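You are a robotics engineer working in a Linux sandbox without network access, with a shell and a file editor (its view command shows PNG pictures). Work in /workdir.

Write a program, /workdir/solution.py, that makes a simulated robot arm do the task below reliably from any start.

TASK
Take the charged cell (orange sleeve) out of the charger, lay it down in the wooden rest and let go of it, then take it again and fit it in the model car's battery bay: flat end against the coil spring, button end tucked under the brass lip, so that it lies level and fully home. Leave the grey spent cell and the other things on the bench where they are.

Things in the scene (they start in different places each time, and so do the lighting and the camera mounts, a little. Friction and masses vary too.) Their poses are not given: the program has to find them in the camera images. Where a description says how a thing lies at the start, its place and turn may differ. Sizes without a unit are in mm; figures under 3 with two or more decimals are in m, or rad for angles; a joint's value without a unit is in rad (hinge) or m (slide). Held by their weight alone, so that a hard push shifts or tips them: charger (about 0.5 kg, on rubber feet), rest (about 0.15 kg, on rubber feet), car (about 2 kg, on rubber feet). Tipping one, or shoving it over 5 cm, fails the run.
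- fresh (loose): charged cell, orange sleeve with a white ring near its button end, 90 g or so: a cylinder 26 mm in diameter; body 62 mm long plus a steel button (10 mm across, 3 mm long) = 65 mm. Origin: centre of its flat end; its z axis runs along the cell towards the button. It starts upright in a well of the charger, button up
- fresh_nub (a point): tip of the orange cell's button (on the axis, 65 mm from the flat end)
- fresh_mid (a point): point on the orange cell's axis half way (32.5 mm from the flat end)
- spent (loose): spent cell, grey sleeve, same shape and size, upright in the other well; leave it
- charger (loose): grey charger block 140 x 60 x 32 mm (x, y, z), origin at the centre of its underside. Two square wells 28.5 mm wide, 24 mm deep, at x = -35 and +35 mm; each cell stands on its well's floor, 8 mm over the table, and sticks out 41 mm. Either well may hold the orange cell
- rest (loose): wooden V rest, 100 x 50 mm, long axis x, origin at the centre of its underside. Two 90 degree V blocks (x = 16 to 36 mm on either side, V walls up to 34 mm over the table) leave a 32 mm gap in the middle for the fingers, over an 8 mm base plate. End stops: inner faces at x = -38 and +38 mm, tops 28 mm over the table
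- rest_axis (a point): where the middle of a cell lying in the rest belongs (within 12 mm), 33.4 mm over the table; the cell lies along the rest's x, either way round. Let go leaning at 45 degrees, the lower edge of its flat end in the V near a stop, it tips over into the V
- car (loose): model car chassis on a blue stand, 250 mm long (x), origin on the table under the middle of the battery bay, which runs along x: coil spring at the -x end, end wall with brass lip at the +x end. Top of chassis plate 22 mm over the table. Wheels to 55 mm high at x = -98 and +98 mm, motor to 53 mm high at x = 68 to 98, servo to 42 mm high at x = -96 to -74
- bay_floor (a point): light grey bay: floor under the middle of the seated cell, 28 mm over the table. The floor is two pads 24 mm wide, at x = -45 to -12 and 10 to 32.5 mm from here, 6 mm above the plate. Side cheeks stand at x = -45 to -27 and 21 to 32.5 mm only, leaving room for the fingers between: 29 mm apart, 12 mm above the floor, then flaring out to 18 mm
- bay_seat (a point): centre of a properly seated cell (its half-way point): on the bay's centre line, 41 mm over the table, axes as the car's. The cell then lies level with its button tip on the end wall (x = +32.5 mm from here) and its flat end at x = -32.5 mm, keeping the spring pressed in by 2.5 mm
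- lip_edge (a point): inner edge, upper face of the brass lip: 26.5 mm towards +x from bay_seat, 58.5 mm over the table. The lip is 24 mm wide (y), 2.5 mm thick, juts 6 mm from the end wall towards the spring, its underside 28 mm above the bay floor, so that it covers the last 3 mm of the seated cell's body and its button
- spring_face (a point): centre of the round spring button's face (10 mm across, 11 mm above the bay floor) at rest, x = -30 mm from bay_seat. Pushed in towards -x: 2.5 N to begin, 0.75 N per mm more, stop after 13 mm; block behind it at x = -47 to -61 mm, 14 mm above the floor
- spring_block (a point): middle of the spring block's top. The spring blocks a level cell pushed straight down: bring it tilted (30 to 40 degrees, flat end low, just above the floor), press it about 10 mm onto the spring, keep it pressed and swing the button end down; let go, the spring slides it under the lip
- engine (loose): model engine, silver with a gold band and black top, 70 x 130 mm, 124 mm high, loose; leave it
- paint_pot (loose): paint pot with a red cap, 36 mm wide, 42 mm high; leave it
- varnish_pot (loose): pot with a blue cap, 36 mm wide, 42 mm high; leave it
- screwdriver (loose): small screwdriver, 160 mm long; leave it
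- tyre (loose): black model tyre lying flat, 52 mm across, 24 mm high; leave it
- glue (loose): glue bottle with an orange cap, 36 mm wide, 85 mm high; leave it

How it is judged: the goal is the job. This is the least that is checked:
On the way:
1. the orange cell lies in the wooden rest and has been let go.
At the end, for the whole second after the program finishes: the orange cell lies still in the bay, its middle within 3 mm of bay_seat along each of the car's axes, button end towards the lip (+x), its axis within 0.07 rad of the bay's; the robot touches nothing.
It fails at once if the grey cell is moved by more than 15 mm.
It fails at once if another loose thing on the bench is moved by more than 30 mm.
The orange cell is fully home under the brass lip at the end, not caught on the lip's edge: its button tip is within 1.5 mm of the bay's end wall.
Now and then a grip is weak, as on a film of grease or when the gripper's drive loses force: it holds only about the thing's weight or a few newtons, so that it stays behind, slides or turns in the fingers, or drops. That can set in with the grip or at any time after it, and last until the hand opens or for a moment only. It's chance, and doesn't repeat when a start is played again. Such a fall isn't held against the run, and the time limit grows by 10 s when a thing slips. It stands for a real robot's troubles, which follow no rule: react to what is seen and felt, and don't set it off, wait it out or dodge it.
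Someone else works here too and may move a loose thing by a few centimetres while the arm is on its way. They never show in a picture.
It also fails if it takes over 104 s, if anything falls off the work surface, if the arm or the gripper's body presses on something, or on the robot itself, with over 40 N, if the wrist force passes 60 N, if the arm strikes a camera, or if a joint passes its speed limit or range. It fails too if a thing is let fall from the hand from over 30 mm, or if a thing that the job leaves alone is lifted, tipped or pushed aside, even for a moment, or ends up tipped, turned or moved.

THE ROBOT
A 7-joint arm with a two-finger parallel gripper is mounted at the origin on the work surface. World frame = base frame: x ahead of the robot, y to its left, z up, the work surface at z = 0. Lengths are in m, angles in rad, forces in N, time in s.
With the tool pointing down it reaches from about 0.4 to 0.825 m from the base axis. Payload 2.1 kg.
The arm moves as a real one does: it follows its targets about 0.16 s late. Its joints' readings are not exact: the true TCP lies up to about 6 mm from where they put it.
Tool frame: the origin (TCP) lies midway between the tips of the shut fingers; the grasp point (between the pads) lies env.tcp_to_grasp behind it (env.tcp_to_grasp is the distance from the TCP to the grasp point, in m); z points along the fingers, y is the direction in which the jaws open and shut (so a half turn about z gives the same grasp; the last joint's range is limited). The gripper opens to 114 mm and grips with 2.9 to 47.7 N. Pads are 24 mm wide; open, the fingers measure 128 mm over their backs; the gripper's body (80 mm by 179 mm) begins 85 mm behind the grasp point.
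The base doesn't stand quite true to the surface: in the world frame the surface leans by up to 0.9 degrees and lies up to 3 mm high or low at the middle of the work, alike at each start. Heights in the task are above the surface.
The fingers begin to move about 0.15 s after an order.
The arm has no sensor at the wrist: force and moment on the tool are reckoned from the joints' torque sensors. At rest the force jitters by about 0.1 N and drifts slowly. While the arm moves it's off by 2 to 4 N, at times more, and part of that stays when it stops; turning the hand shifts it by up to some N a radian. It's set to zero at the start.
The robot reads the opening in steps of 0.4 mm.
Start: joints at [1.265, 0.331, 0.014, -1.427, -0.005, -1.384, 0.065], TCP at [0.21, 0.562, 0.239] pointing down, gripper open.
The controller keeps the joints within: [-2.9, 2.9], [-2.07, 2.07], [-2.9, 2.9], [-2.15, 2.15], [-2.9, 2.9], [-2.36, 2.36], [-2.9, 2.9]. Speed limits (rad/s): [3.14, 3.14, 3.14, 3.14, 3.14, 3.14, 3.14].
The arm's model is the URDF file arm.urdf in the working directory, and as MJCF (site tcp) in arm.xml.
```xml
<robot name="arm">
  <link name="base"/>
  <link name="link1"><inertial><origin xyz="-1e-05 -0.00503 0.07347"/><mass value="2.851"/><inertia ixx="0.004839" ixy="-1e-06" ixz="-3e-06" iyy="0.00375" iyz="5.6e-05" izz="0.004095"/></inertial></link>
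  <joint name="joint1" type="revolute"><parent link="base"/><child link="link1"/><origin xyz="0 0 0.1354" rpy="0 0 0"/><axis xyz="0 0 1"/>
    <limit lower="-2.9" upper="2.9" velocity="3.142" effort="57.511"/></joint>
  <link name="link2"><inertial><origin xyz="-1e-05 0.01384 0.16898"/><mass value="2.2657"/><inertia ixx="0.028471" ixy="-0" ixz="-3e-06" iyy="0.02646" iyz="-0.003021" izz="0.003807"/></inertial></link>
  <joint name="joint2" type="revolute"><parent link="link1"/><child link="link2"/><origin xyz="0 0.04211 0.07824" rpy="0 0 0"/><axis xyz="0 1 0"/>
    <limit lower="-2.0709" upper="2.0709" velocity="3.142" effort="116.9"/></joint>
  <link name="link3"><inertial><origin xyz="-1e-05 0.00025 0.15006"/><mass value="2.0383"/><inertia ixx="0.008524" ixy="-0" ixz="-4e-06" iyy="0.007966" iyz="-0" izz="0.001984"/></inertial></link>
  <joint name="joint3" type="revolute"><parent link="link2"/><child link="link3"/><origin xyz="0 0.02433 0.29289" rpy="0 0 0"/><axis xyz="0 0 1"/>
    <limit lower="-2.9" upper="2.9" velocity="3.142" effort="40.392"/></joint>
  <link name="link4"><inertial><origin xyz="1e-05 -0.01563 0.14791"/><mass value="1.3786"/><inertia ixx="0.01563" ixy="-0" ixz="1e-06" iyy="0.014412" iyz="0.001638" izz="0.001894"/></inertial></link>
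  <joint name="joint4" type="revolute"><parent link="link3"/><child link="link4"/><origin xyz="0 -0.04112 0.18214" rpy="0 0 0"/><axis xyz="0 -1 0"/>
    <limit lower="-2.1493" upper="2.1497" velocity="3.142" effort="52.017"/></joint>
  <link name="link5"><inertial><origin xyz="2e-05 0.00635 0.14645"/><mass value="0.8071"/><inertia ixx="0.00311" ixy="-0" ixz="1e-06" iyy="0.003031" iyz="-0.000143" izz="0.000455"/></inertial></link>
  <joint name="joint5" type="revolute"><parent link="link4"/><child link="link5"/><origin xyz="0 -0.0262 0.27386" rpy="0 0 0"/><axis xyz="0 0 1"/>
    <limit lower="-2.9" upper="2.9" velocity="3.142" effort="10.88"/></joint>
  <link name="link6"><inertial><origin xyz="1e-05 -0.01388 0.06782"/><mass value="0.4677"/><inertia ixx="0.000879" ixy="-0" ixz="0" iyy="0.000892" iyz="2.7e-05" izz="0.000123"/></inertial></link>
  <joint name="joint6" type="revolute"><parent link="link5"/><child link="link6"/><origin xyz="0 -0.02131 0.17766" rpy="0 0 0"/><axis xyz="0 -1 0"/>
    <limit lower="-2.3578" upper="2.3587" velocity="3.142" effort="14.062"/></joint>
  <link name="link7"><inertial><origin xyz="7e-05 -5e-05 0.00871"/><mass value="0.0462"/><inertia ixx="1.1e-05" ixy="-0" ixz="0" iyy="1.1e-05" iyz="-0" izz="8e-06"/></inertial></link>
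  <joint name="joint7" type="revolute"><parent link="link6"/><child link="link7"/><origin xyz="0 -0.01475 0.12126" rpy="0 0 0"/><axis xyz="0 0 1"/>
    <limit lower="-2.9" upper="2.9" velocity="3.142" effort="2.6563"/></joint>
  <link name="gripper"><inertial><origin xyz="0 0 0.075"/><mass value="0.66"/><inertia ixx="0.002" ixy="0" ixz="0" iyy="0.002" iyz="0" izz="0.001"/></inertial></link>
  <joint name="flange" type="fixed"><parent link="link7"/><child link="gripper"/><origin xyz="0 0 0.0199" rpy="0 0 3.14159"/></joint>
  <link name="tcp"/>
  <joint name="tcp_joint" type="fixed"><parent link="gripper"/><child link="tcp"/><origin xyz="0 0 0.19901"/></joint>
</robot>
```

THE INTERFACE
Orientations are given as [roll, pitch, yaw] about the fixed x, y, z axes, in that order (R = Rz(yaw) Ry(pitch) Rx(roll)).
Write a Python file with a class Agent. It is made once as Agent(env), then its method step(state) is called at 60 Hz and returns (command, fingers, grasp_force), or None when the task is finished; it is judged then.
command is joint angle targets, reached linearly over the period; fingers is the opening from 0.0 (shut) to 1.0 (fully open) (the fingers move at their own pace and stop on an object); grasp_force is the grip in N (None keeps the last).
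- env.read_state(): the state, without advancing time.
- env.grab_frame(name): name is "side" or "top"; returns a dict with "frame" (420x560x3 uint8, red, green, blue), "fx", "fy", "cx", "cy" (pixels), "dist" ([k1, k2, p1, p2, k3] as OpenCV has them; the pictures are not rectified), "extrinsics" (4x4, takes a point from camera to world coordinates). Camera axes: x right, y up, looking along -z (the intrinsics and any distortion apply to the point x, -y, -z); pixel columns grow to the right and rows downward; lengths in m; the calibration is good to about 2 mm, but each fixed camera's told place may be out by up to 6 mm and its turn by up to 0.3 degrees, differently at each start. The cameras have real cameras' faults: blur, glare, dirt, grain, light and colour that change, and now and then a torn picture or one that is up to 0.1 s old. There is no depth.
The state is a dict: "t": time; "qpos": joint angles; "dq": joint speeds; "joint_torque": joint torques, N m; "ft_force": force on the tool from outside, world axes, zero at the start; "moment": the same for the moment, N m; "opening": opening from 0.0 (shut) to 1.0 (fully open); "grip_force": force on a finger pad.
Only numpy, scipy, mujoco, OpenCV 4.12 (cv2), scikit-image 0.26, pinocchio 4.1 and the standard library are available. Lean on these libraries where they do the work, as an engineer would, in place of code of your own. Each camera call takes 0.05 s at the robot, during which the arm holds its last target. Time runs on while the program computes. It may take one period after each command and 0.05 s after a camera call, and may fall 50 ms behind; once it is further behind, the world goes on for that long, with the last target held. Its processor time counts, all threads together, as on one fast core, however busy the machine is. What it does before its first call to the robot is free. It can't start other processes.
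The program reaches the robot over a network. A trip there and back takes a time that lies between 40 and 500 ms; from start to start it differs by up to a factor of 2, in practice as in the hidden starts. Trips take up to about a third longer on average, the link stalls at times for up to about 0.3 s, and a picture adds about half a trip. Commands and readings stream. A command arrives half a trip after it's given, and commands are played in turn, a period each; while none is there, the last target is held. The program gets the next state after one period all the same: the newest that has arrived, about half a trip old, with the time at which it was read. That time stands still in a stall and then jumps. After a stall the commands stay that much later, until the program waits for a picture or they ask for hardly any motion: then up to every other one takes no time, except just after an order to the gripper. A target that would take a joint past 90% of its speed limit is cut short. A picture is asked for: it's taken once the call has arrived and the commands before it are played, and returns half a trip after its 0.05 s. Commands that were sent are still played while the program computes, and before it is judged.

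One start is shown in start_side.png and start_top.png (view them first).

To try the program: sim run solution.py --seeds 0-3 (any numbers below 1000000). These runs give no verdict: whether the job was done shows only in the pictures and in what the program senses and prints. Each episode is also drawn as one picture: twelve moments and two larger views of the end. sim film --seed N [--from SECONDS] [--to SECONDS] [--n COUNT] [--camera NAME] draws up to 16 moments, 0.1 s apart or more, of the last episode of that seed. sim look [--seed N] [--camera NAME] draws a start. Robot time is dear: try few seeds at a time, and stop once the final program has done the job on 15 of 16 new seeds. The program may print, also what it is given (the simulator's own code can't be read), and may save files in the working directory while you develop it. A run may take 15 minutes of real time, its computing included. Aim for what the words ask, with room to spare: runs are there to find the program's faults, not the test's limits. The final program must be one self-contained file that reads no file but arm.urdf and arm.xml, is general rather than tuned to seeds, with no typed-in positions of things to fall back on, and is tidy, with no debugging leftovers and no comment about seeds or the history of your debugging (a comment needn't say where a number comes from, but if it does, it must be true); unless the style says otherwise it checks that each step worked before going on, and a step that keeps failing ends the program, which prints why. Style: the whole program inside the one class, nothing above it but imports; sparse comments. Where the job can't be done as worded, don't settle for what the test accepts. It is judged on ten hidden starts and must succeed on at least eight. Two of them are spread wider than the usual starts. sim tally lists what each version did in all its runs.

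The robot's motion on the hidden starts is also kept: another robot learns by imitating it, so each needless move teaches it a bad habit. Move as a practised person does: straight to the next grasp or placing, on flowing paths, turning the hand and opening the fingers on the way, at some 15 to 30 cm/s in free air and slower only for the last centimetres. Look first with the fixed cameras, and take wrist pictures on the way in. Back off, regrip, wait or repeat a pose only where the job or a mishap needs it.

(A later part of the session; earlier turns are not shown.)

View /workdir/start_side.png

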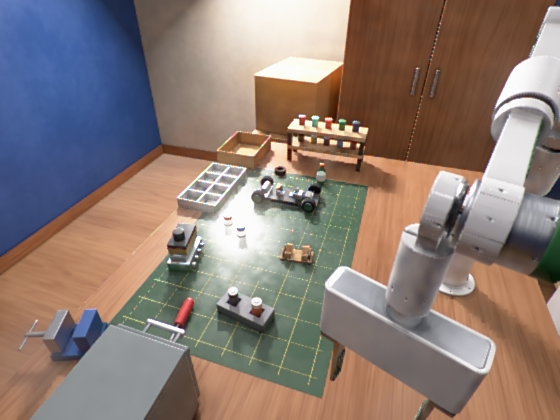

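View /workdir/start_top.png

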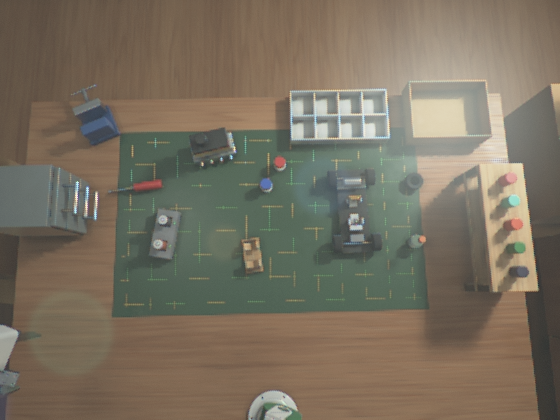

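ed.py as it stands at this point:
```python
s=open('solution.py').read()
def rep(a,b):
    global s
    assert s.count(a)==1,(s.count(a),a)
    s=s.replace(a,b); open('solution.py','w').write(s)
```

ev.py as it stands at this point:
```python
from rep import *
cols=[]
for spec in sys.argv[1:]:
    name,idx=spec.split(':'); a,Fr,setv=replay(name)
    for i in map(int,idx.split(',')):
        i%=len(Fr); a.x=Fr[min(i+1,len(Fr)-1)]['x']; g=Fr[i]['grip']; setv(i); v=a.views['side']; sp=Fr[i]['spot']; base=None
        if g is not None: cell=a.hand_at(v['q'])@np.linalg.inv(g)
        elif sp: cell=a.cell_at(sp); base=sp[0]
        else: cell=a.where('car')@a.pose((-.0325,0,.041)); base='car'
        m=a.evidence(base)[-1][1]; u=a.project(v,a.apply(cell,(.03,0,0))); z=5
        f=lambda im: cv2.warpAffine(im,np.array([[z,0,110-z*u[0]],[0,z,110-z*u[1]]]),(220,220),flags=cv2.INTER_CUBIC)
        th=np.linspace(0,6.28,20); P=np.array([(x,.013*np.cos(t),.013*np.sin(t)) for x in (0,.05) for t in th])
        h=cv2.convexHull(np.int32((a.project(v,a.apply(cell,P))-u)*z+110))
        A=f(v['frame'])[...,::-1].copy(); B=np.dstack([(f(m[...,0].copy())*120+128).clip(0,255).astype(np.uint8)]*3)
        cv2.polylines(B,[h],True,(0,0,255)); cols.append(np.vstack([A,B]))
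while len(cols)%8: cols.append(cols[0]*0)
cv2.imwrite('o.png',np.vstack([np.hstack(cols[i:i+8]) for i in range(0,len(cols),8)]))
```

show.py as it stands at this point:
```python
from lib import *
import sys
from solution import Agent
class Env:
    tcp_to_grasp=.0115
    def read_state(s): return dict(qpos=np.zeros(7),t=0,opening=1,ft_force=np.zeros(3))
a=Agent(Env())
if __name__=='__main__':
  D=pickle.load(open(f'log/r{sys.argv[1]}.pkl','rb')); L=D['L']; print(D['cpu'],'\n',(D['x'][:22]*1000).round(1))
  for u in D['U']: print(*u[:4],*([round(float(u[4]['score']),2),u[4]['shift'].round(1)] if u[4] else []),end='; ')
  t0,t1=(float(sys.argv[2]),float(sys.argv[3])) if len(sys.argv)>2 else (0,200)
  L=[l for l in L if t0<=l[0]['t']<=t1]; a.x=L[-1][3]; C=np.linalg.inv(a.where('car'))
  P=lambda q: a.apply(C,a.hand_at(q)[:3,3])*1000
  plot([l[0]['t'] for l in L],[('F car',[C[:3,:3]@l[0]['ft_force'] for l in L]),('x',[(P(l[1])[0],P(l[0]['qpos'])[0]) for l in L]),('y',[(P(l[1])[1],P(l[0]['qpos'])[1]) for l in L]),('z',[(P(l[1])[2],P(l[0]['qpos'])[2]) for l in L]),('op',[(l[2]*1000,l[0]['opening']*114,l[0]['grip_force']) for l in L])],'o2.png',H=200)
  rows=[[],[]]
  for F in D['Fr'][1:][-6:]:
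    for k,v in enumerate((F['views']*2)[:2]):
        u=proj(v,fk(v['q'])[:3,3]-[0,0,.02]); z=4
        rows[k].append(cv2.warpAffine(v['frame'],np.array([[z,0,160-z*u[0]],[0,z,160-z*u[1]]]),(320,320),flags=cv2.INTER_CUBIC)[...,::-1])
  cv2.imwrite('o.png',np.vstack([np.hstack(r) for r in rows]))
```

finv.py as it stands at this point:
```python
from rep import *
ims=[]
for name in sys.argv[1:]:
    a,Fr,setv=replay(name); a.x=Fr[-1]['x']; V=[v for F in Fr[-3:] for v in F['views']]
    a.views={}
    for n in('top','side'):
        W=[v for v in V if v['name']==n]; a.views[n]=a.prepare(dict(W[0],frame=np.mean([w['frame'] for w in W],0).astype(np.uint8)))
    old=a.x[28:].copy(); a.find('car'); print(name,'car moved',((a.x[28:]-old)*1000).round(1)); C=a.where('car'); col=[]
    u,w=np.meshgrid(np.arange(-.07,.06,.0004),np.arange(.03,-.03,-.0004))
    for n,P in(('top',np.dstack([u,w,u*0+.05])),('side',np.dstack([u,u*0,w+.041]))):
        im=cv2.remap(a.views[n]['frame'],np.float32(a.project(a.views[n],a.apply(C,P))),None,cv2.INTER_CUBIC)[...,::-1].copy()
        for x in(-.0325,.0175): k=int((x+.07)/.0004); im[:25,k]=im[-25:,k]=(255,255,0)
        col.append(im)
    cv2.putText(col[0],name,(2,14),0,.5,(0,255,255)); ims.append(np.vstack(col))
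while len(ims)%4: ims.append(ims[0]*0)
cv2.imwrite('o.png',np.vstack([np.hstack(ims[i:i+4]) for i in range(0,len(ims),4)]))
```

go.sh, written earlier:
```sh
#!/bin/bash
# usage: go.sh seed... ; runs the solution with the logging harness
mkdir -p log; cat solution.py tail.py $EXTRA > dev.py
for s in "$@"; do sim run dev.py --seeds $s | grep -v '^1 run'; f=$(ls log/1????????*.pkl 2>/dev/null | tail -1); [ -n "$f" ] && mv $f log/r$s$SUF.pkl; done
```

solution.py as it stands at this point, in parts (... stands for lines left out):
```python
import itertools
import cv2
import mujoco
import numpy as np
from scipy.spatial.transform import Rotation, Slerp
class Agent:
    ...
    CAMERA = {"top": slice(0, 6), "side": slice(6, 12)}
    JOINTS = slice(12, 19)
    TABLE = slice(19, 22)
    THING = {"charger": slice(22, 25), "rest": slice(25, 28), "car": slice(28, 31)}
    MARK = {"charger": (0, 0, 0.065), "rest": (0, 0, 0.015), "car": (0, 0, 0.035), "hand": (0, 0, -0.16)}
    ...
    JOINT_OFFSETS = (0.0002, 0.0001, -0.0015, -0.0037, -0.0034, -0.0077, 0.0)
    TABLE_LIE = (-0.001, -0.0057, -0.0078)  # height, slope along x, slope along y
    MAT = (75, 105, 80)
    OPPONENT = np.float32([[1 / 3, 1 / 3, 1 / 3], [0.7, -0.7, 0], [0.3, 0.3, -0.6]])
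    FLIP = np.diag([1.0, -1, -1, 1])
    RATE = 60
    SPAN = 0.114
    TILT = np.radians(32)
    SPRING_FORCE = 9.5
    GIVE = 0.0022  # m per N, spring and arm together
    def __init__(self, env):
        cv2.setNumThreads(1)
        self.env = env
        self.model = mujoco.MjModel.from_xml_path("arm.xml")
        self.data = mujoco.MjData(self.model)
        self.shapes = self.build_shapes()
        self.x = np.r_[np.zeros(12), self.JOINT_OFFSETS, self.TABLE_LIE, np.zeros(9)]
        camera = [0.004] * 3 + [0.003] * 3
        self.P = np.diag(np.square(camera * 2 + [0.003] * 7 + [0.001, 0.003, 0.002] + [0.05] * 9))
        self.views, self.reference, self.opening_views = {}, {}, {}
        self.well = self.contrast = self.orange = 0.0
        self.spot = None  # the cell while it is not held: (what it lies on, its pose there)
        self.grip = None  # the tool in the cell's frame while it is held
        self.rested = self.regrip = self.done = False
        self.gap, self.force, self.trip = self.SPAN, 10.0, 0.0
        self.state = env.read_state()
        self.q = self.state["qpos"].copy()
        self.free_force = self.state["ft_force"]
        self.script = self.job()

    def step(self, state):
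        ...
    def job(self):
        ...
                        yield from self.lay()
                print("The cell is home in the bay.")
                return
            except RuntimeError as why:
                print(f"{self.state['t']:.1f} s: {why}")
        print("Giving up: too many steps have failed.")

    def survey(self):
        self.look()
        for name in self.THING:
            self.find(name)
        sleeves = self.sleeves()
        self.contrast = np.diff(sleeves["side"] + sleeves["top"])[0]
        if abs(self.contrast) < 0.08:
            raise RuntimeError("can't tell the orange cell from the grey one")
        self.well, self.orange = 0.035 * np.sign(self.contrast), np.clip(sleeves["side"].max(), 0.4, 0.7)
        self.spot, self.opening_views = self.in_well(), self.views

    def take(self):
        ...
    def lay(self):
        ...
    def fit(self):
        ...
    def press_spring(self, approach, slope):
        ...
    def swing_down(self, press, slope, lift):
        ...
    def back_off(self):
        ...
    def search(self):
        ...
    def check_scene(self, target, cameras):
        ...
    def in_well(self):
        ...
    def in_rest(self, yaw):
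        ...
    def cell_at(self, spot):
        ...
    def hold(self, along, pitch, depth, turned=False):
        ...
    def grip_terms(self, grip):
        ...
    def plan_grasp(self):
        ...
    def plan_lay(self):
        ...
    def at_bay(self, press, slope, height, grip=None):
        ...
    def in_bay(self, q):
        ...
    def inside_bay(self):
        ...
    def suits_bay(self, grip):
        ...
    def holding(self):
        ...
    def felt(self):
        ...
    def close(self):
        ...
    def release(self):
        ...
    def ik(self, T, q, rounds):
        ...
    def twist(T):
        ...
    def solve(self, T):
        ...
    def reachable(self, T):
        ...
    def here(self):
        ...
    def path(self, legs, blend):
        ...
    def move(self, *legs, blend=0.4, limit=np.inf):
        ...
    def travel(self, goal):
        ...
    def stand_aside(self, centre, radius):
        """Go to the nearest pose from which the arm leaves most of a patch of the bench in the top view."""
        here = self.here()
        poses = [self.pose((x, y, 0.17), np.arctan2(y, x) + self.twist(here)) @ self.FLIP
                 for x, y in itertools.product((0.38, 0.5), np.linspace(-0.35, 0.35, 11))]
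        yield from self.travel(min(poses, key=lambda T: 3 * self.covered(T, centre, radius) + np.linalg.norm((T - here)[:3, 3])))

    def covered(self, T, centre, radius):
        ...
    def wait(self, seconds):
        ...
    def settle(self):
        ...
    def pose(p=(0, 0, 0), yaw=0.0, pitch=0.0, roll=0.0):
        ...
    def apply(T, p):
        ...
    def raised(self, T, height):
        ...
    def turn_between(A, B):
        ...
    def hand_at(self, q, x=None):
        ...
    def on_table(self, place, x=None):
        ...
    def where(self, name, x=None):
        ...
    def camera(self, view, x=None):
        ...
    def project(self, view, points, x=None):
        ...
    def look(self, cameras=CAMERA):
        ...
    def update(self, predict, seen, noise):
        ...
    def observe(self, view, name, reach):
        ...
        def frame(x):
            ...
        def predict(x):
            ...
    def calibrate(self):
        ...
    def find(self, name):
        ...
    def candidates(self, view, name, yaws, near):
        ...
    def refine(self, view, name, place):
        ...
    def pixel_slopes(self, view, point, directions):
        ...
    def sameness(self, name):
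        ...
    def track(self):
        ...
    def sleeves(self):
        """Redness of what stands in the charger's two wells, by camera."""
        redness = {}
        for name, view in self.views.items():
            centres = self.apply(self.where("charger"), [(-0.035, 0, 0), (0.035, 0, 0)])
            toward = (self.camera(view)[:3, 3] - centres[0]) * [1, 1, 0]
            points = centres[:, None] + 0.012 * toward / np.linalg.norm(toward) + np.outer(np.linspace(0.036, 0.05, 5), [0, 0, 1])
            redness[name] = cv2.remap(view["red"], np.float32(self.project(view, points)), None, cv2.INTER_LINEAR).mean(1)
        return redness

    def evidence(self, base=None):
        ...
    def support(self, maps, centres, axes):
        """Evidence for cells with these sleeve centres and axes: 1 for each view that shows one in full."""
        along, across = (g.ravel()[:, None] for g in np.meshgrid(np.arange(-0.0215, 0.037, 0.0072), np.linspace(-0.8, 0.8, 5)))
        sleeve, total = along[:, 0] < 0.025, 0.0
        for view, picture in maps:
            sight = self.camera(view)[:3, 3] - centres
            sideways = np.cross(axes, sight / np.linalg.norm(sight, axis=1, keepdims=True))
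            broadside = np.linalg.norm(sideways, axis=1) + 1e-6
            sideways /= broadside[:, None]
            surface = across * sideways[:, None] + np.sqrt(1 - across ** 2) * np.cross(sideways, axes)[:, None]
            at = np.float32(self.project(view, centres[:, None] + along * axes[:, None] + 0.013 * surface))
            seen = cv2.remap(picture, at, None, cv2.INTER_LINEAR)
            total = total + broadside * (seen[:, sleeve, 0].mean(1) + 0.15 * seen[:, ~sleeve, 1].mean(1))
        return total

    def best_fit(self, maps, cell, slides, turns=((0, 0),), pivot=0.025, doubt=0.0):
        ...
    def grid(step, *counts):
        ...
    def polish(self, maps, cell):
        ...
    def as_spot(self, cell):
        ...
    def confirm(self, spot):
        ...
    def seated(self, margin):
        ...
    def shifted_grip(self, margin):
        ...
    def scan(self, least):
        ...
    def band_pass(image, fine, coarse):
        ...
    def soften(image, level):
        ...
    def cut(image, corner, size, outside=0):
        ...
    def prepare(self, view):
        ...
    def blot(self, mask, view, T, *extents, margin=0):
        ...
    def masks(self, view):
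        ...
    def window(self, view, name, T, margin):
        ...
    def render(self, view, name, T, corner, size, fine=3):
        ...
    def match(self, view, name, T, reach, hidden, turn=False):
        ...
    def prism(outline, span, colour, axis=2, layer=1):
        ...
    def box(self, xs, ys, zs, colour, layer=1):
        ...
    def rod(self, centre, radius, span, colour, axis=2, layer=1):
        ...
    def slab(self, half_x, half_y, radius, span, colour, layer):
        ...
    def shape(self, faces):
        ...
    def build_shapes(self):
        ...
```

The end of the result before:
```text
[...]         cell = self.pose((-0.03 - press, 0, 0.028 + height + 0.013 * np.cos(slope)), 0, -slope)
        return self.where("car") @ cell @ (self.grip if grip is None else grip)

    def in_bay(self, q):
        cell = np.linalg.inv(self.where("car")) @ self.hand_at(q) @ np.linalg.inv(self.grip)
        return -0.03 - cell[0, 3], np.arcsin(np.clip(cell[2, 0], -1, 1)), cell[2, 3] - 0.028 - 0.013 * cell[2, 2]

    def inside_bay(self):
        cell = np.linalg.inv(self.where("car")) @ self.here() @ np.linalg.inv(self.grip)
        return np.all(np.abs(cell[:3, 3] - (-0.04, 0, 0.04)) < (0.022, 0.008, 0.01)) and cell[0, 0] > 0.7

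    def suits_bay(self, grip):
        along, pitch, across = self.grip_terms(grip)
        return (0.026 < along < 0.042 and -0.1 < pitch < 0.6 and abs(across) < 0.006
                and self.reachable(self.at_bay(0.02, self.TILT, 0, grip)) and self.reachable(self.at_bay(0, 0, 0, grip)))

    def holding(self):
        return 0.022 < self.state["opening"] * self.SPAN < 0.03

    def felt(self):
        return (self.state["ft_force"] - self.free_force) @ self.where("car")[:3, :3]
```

```bash
cd /workdir; export OMP_NUM_THREADS=1 OPENBLAS_NUM_THREADS=1; python - <<'E'
from ed import *
rep("self.well = self.contrast = self.orange","self.well = self.orange")
rep("self.contrast = np.diff","contrast = np.diff"); rep("abs(self.contrast)","abs(contrast)"); rep("np.sign(self.contrast)","np.sign(contrast)")
rep("    def survey(self):\n","    def survey(self):\n        self.reference = {}\n")
rep("        yield from self.travel(min(poses, key=lambda T: 3 * self.covered(T, centre, radius) + np.linalg.norm((T - here)[:3, 3])))",
"        costs = [3 * self.covered(T, centre, radius) + np.linalg.norm((T - here)[:3, 3]) for T in poses]\n        yield from self.travel(poses[np.argmin(costs)])")
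rep("            points = centres[:, None] + 0.012 * toward / np.linalg.norm(toward) + np.outer(np.linspace(0.036, 0.05, 5), [0, 0, 1])",
"            heights = np.outer(np.linspace(0.036, 0.05, 5), [0, 0, 1])\n            points = centres[:, None] + 0.012 * toward / np.linalg.norm(toward) + heights")
rep("        along, across = (g.ravel()[:, None] for g in np.meshgrid(np.arange(-0.0215, 0.037, 0.0072), np.linspace(-0.8, 0.8, 5)))",
"        along, across = np.mgrid[-0.0215:0.037:0.0072, -0.8:0.8:5j].reshape(2, -1, 1)")
E
cat > f4.py <<'E'

class Agent(Agent):
    def plan_grasp(s):
        T,g=super().plan_grasp()
        if s.spot[0]=='charger': T=s.cell_at(s.spot)@s.hold(ALONG,np.radians(PITCH),.0115)
        return T,g
    def shifted_grip(s,m):
        g=super().shifted_grip(m); print('grip',g is not None and np.round(s.grip_terms(g),3)); return g
E
sed 's/ALONG/.047/;s/PITCH/115/' f4.py > f.py; SUF=f EXTRA="f.py fin.py" ./go.sh 21 | grep -v printed; sed 's/ALONG/.06/;s/PITCH/85/' f4.py > f.py; SUF=f EXTRA="f.py fin.py" ./go.sh 26 | grep -v printed; sim film --seed 21 --from 9 --to 18 --n 12 --camera side
```

```text
seed 21: ran (31.88 s, 0.66 s of it while the program computed)
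  peaks (forces smoothed over 0.04 s; joint_speed as a share of its limit): {'wrist_N': 11.88, 'joint_speed': 0.34}
    grip [0.041 1.662 0.01 ]
    grip False
    The cell is home in the bay.
    finished at 26.1
seed 21 drawn, picture: /workdir/pics/film_56_21.png
seed 26: ran (33.05 s, 0.67 s of it while the program computed)
  peaks (forces smoothed over 0.04 s; joint_speed as a share of its limit): {'wrist_N': 12.79, 'joint_speed': 0.34}
    grip [0.062 1.512 0.002]
    grip False
    The cell is home in the bay.
    finished at 27.0
seed 26 drawn, picture: /workdir/pics/film_57_26.png
picture: /workdir/pics/part_0_21.png
```

```bash
cd /workdir; export OMP_NUM_THREADS=1 OPENBLAS_NUM_THREADS=1; sed -i 's/,a.contrast//' rep.py; python ev.py 21f:2,3,4,5 26f:2,3,4,5
```

View /workdir/o.png

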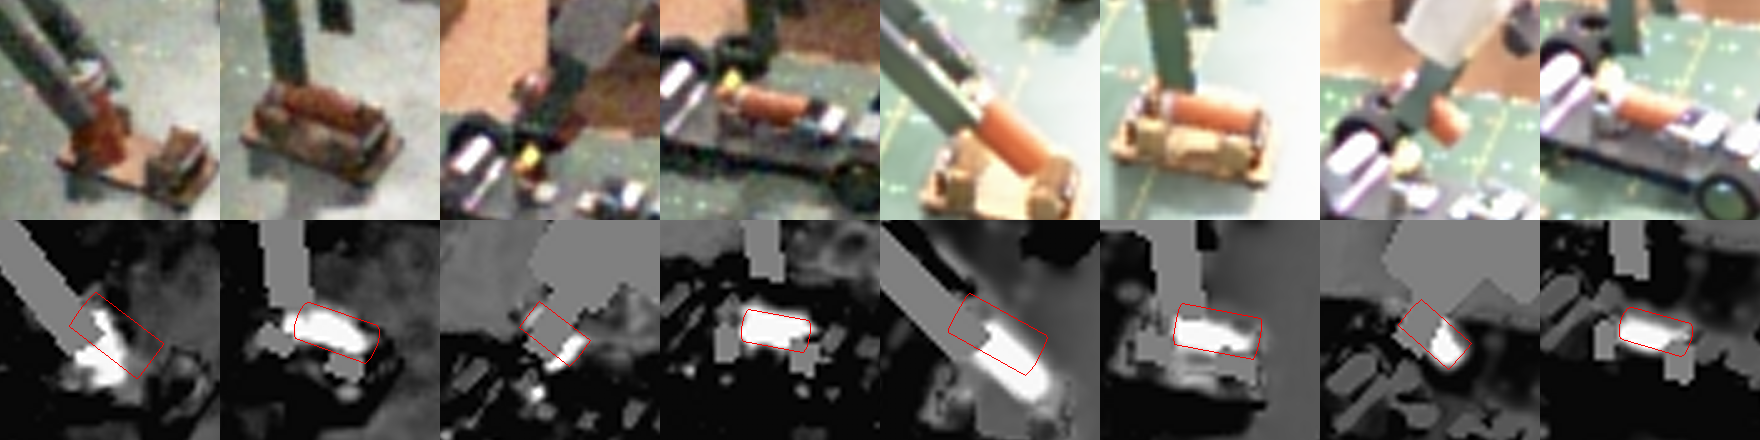

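```bash
cd /workdir; python - <<'E'
from show import *
a.x[22:]=[.5,.3,0,.46,.05,.1,.55,-.25,0]; a.grip=a.hold(.047,2.2,.0115); P,l=a.plan_lay(); print(len(P),[p[:3,3].round(3) for p in P[::5]],P[-1][:3,2].round(2))
E
sim run solution.py --seeds 100-107 | grep -v printed
```

```text
6 [array([0.42 , 0.046, 0.066]), array([0.453, 0.05 , 0.05 ])] [-0.71 -0.08 -0.7 ]
seed 100: ran (30.07 s, 0.57 s of it while the program computed)
  peaks (forces smoothed over 0.04 s; joint_speed as a share of its limit): {'wrist_N': 25.28, 'joint_speed': 0.41}
    The cell is home in the bay.
seed 101: ran (28.42 s, 0.68 s of it while the program computed)
  peaks (forces smoothed over 0.04 s; joint_speed as a share of its limit): {'wrist_N': 12.26, 'joint_speed': 0.36}
    The cell is home in the bay.
seed 102: ran (27.8 s, 0.58 s of it while the program computed)
  peaks (forces smoothed over 0.04 s; joint_speed as a share of its limit): {'wrist_N': 17.15, 'joint_speed': 0.4}; upsets: ['rest was moved 26 mm at 2.7 s']
    The cell is home in the bay.
seed 103: ran (35.66 s, 1.01 s of it while the program computed)
  peaks (forces smoothed over 0.04 s; joint_speed as a share of its limit): {'wrist_N': 14.32, 'joint_speed': 0.38}; upsets: ['rest was moved 18 mm at 3.7 s']
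    The cell is home in the bay.
seed 104: ran (34.43 s, 1.1 s of it while the program computed)
  peaks (forces smoothed over 0.04 s; joint_speed as a share of its limit): {'wrist_N': 21.3, 'joint_speed': 0.4}
    16.5 s: the cell has slipped out of the fingers
    The cell is home in the bay.
seed 105: ran (29.34 s, 0.57 s of it while the program computed)
  peaks (forces smoothed over 0.04 s; joint_speed as a share of its limit): {'wrist_N': 14.19, 'joint_speed': 0.41}; upsets: ['rest was moved 29 mm at 8.9 s']
    The cell is home in the bay.
seed 106: ran (28.05 s, 0.48 s of it while the program computed)
  peaks (forces smoothed over 0.04 s; joint_speed as a share of its limit): {'wrist_N': 14.02, 'joint_speed': 0.39}
    The cell is home in the bay.
seed 107: stopped at 104.01 s: out of time (104.01 s, 4.02 s of it while the program computed)
  peaks (forces smoothed over 0.04 s; joint_speed as a share of its limit): {'wrist_N': 21.75, 'joint_speed': 0.38}
    27.8 s: the cell isn't home in the bay
    38.6 s: the cell has slipped out of the fingers
    55.2 s: something is in the way
    74.6 s: the cell isn't home in the bay
    88.5 s: the cell has slipped out of the fingers
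    97.7 s: something is in the way
seed 100 drawn, picture: /workdir/pics/film_65_100.png
seed 101 drawn, picture: /workdir/pics/film_65_101.png
seed 102 drawn, picture: /workdir/pics/film_65_102.png
seed 103 drawn, picture: /workdir/pics/film_65_103.png
seed 104 drawn, picture: /workdir/pics/film_65_104.png
seed 105 drawn, picture: /workdir/pics/film_65_105.png
seed 106 drawn, picture: /workdir/pics/film_65_106.png
seed 107 drawn, picture: /workdir/pics/film_65_107.png
8 run
```

```bash
cd /workdir; export OMP_NUM_THREADS=1 OPENBLAS_NUM_THREADS=1; cat > pr.py <<'E'

class Agent(Agent):
    def settle(s):
        yield from super().settle(); print('settled',round(s.state['t'],1),s.felt().round(1),(np.array(s.in_bay(s.state['qpos']))*1000).round(1))
    def seated(s,m):
        lo=[k for k in np.arange(-.5,.5,.03) if super(Agent2,s).seated(k)]; print('seat margin',m,lo[-1:]); return super().seated(m)
    def back_off(s):
        if s.state['t']>STOP: s.done=True; return
        yield from super().back_off()
Agent2=Agent; STOP=0
E
cat > fin2.py <<'E'

class Agent(Agent):
    pass
E
EXTRA="pr.py fin.py" ./go.sh 107 100 | grep -v printed; python show.py 100 19 30 | cut -c1-900; cp o2.png o3.png; python show.py 107 19 30 | cut -c1-900; python ev.py 107:2,3,4,5 100:2,3,4,5; cp o.png o4.png; python finv.py 107 100; python -c "
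import cv2,numpy as np
cv2.imwrite('o2.png',np.vstack([cv2.imread(f)[:800] for f in ('o2.png','o3.png')])); A=cv2.imread('o4.png');B=cv2.imread('o.png'); cv2.imwrite('o.png',np.vstack([A,np.pad(B,((0,0),(0,A.shape[1]-B.shape[1]),(0,0)))]))"
```

View /workdir/o.png

View /workdir/o2.png

```text
seed 107: ran (32.83 s, 0.72 s of it while the program computed)
  peaks (forces smoothed over 0.04 s; joint_speed as a share of its limit): {'wrist_N': 10.82, 'joint_speed': 0.38}
    settled 21.6 [8.6 0.2 5.1] [ 10.4 574.    6.5]
    settled 24.1 [ 7.3  2.6 10.5] [ 14.2 -10.6  -0.4]
    seat margin -0.05 [np.float64(-0.0499999999999996)]
    The cell is home in the bay.
    finished at 26.8
seed 107 drawn, picture: /workdir/pics/film_66_107.png
seed 100: ran (33.39 s, 0.8 s of it while the program computed)
  peaks (forces smoothed over 0.04 s; joint_speed as a share of its limit): {'wrist_N': 21.77, 'joint_speed': 0.41}
    settled 22.0 [11.7  1.4  7. ] [  8.  574.3   6. ]
    settled 24.6 [ 5.3  3.3 21.6] [  6.1 -14.1  -0.6]
    seat margin -0.05 [np.float64(0.1600000000000006)]
    The cell is home in the bay.
    finished at 27.4
seed 100 drawn, picture: /workdir/pics/film_67_100.png
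[(0.0, 0.84), (3.8, 0.09), (9.3, 0.13), (13.5, 0.07), (18.5, 0.12), (26.9, 0.35), (29.6, 0.08)] 
 [ -0.4   4.5   2.7   3.5  -0.1   0.5  -0.   -1.3   0.7   0.6   0.8  -2.6
   1.9  -1.2  -0.3  -5.5  -2.  -10.3  -0.   -1.4  -5.3  -7.8]
0 top charger True 0.76 [0. 0.]; 0 side charger True 0.73 [-2.5  3.1]; 0 top rest True 0.76 [-0.  0.]; 0 side rest True 0.33 [0.  0.9]; 0 top car True 0.59 [0. 0.]; 0 side car True 0.61 [-0.7 -0.1]; 1 top hand True 0.69 [ 2.1 -0.1]; 1 side hand True 0.43 [0.1 0. ]; 1 same charger [0.43, 0.51]; 1 same rest [0.4, 1.0]; 1 same car [0.47, 1.0]; 2 top hand True 0.76 [-0.6 -0.2]; 2 side hand True 0.52 [ 0.2 -0.8]; 2 same rest [0.44, 0.86]; 2 same car [0.47, 1.0]; 3 side hand True 0.4 [0.5 0.3]; 3 same rest [0.17, 0.0]; 3 same car [0.5, 0.0]; 4 top hand True 0.74 [-0.3 -0.8]; 4 side hand True 0.49 [-1.1 -0.8]; 4 same rest [0.17, 1.0]; 4 same car [0.47, 0.39]; 
[(0.0, 0.77), (3.7, 0.1), (9.0, 0.09), (13.3, 0.05), (18.4, 0.11), (26.4, 0.35), (29.7, 0.09)] 
 [-0.2  3.1  2.9  3.1 -0.  -1.  -0.6  0.4  2.4 -0.8 -1.3 -0.8  1.6 -0.5
 -3.9 -2.3 -2.1 -6.4 -0.  -1.5 -5.3 -8.7]
0 top charger True 0.8 [-0.1  0. ]; 0 side charger True 0.75 [-1.2  3.3]; 0 top rest True 0.73 [-0. -0.]; 0 side rest True 0.53 [-0.  -1.7]; 0 top car True 0.63 [0. 0.]; 0 side car True 0.52 [-0.1 -0.8]; 1 top hand True 0.7 [ 0.8 -0.3]; 1 side hand True 0.65 [-0.2 -0.9]; 1 same charger [0.36, 0.34]; 1 same rest [0.47, 1.0]; 1 same car [0.45, 1.0]; 2 top hand True 0.68 [-0.9  0.4]; 2 side hand True 0.31 [1.1 0.7]; 2 same rest [0.48, 1.0]; 2 same car [0.46, 1.0]; 3 side hand True 0.48 [-0.2  0.4]; 3 same rest [0.4, 0.0]; 3 same car [0.49, 0.0]; 4 top hand True 0.68 [ 0.9 -0.3]; 4 side hand True 0.36 [-0.4 -0.4]; 4 same rest [0.47, 1.0]; 4 same car [0.41, 0.5]; 
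107 car moved [-6.2  0.7 -0.2]
100 car moved [-2.4 -2.  -1.4]
```

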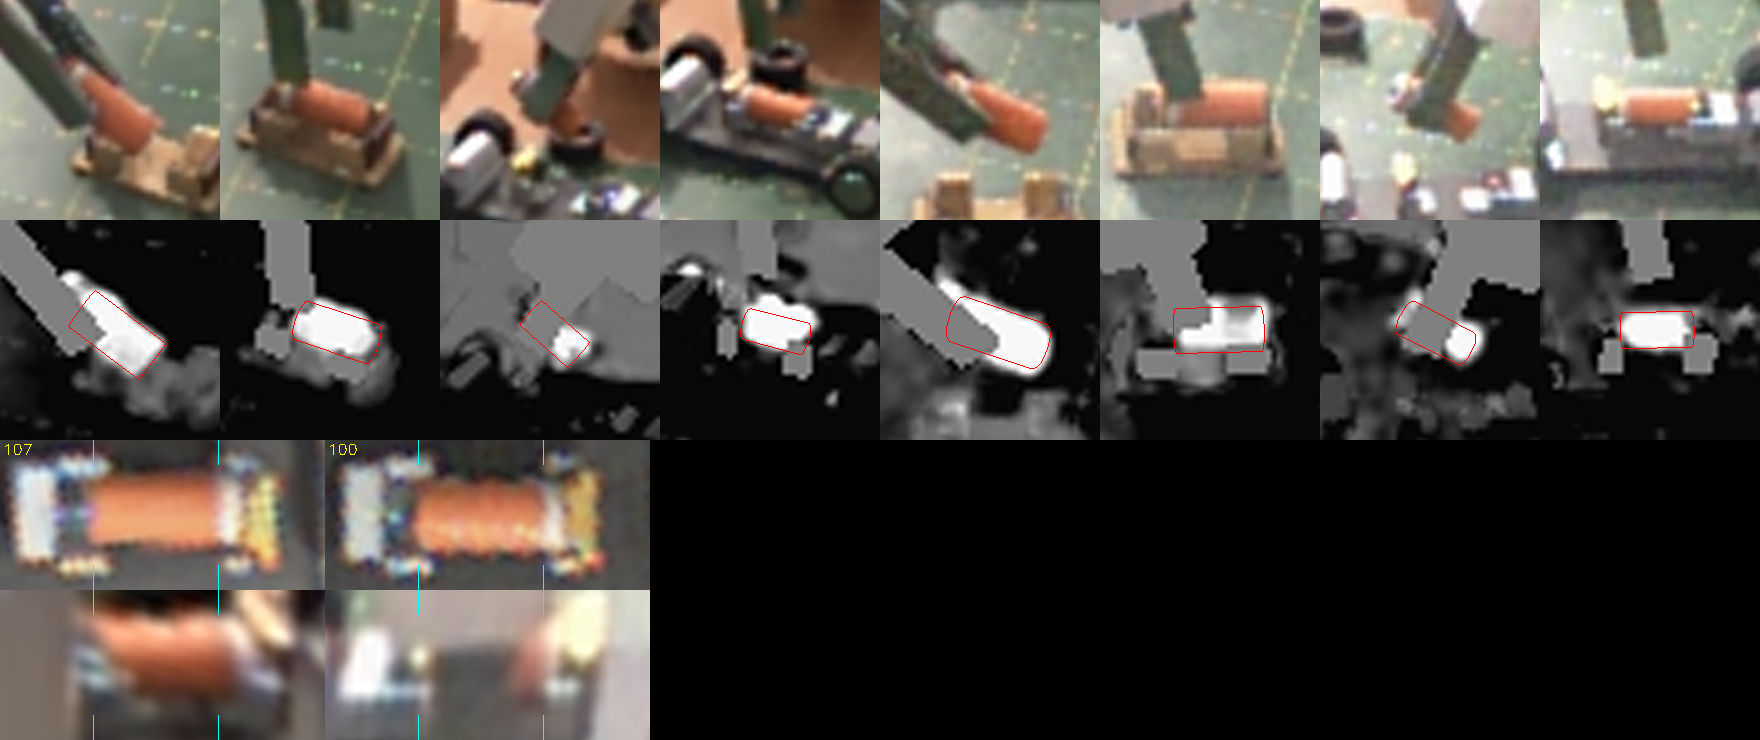

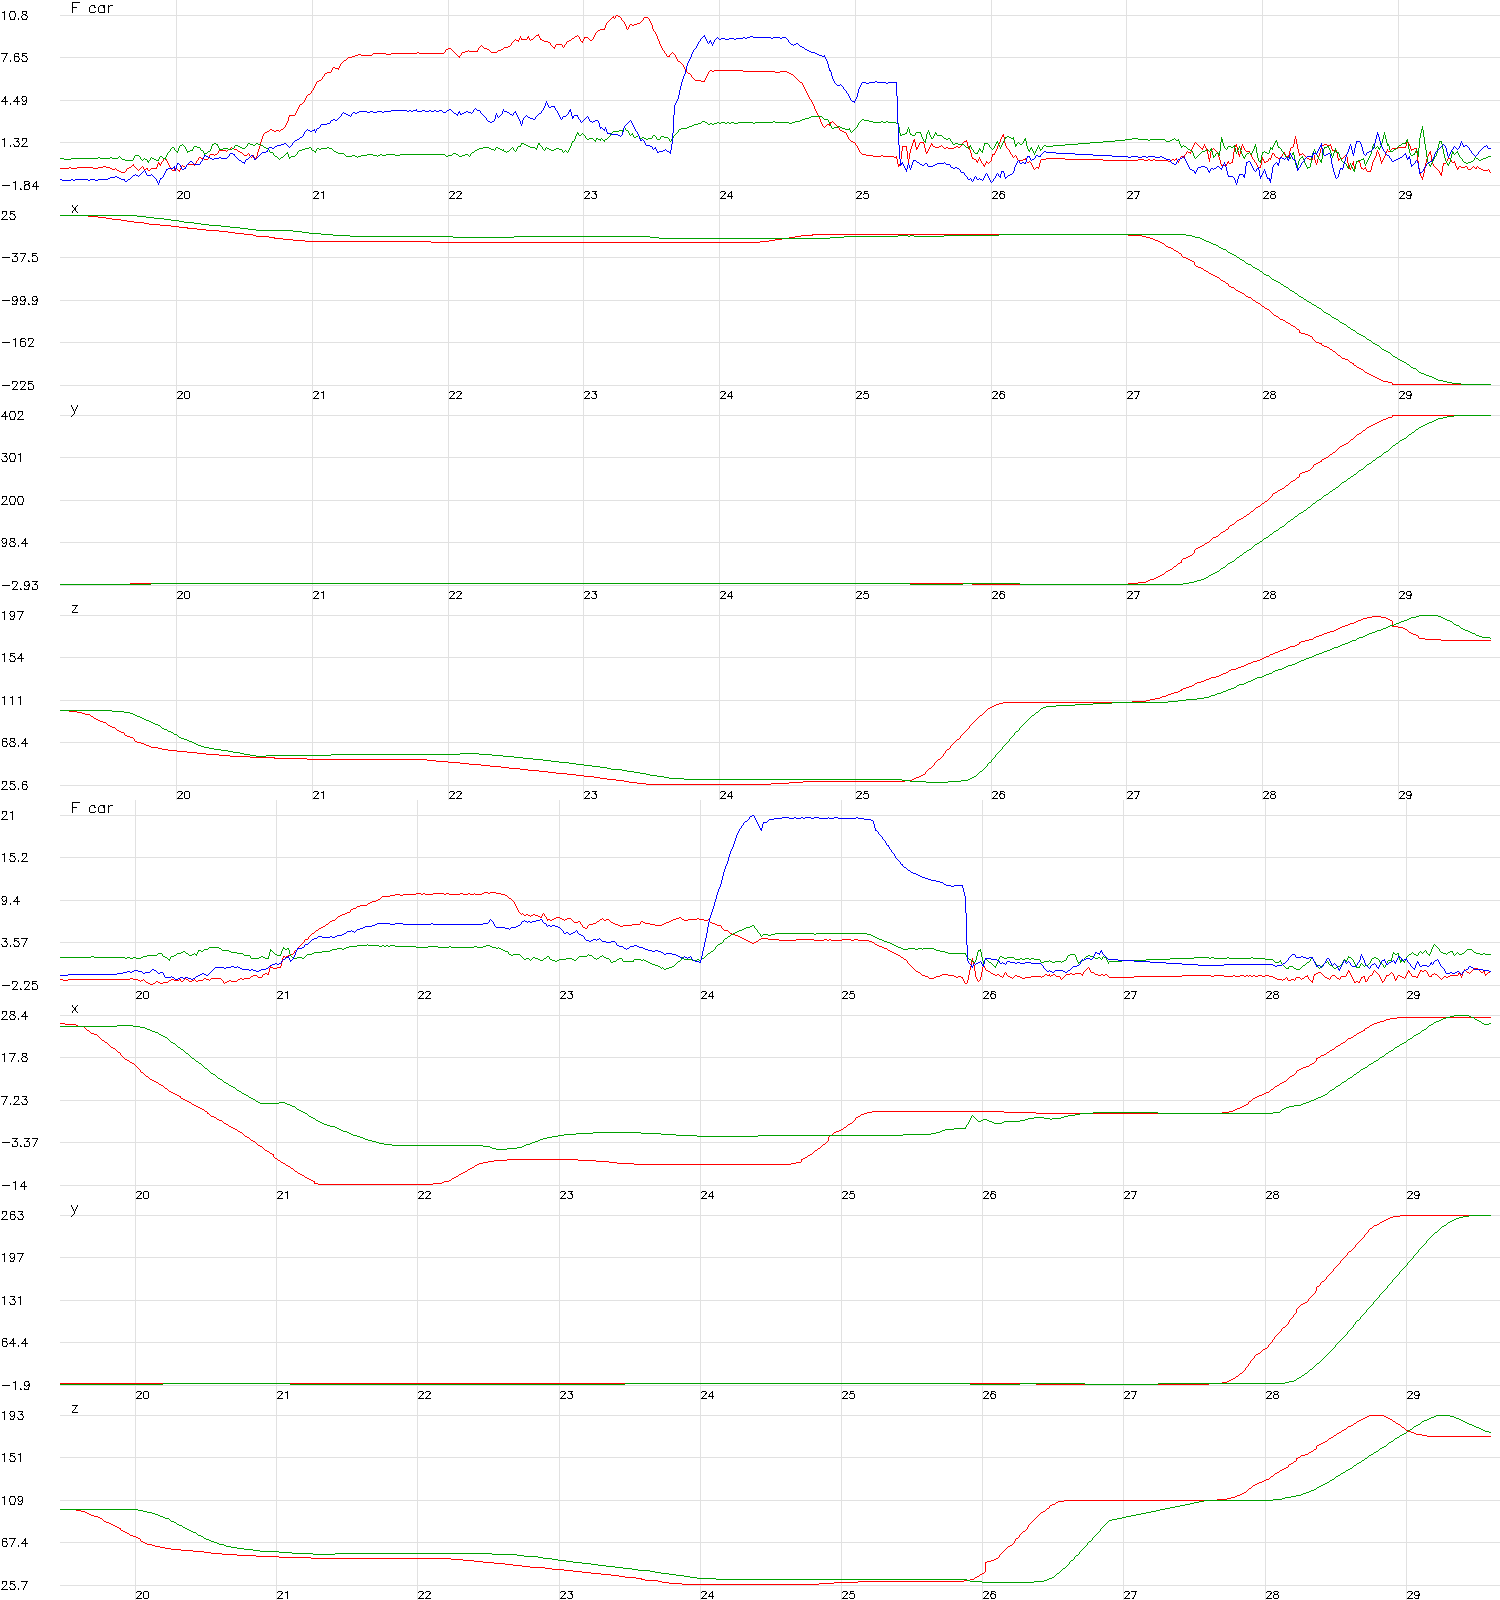

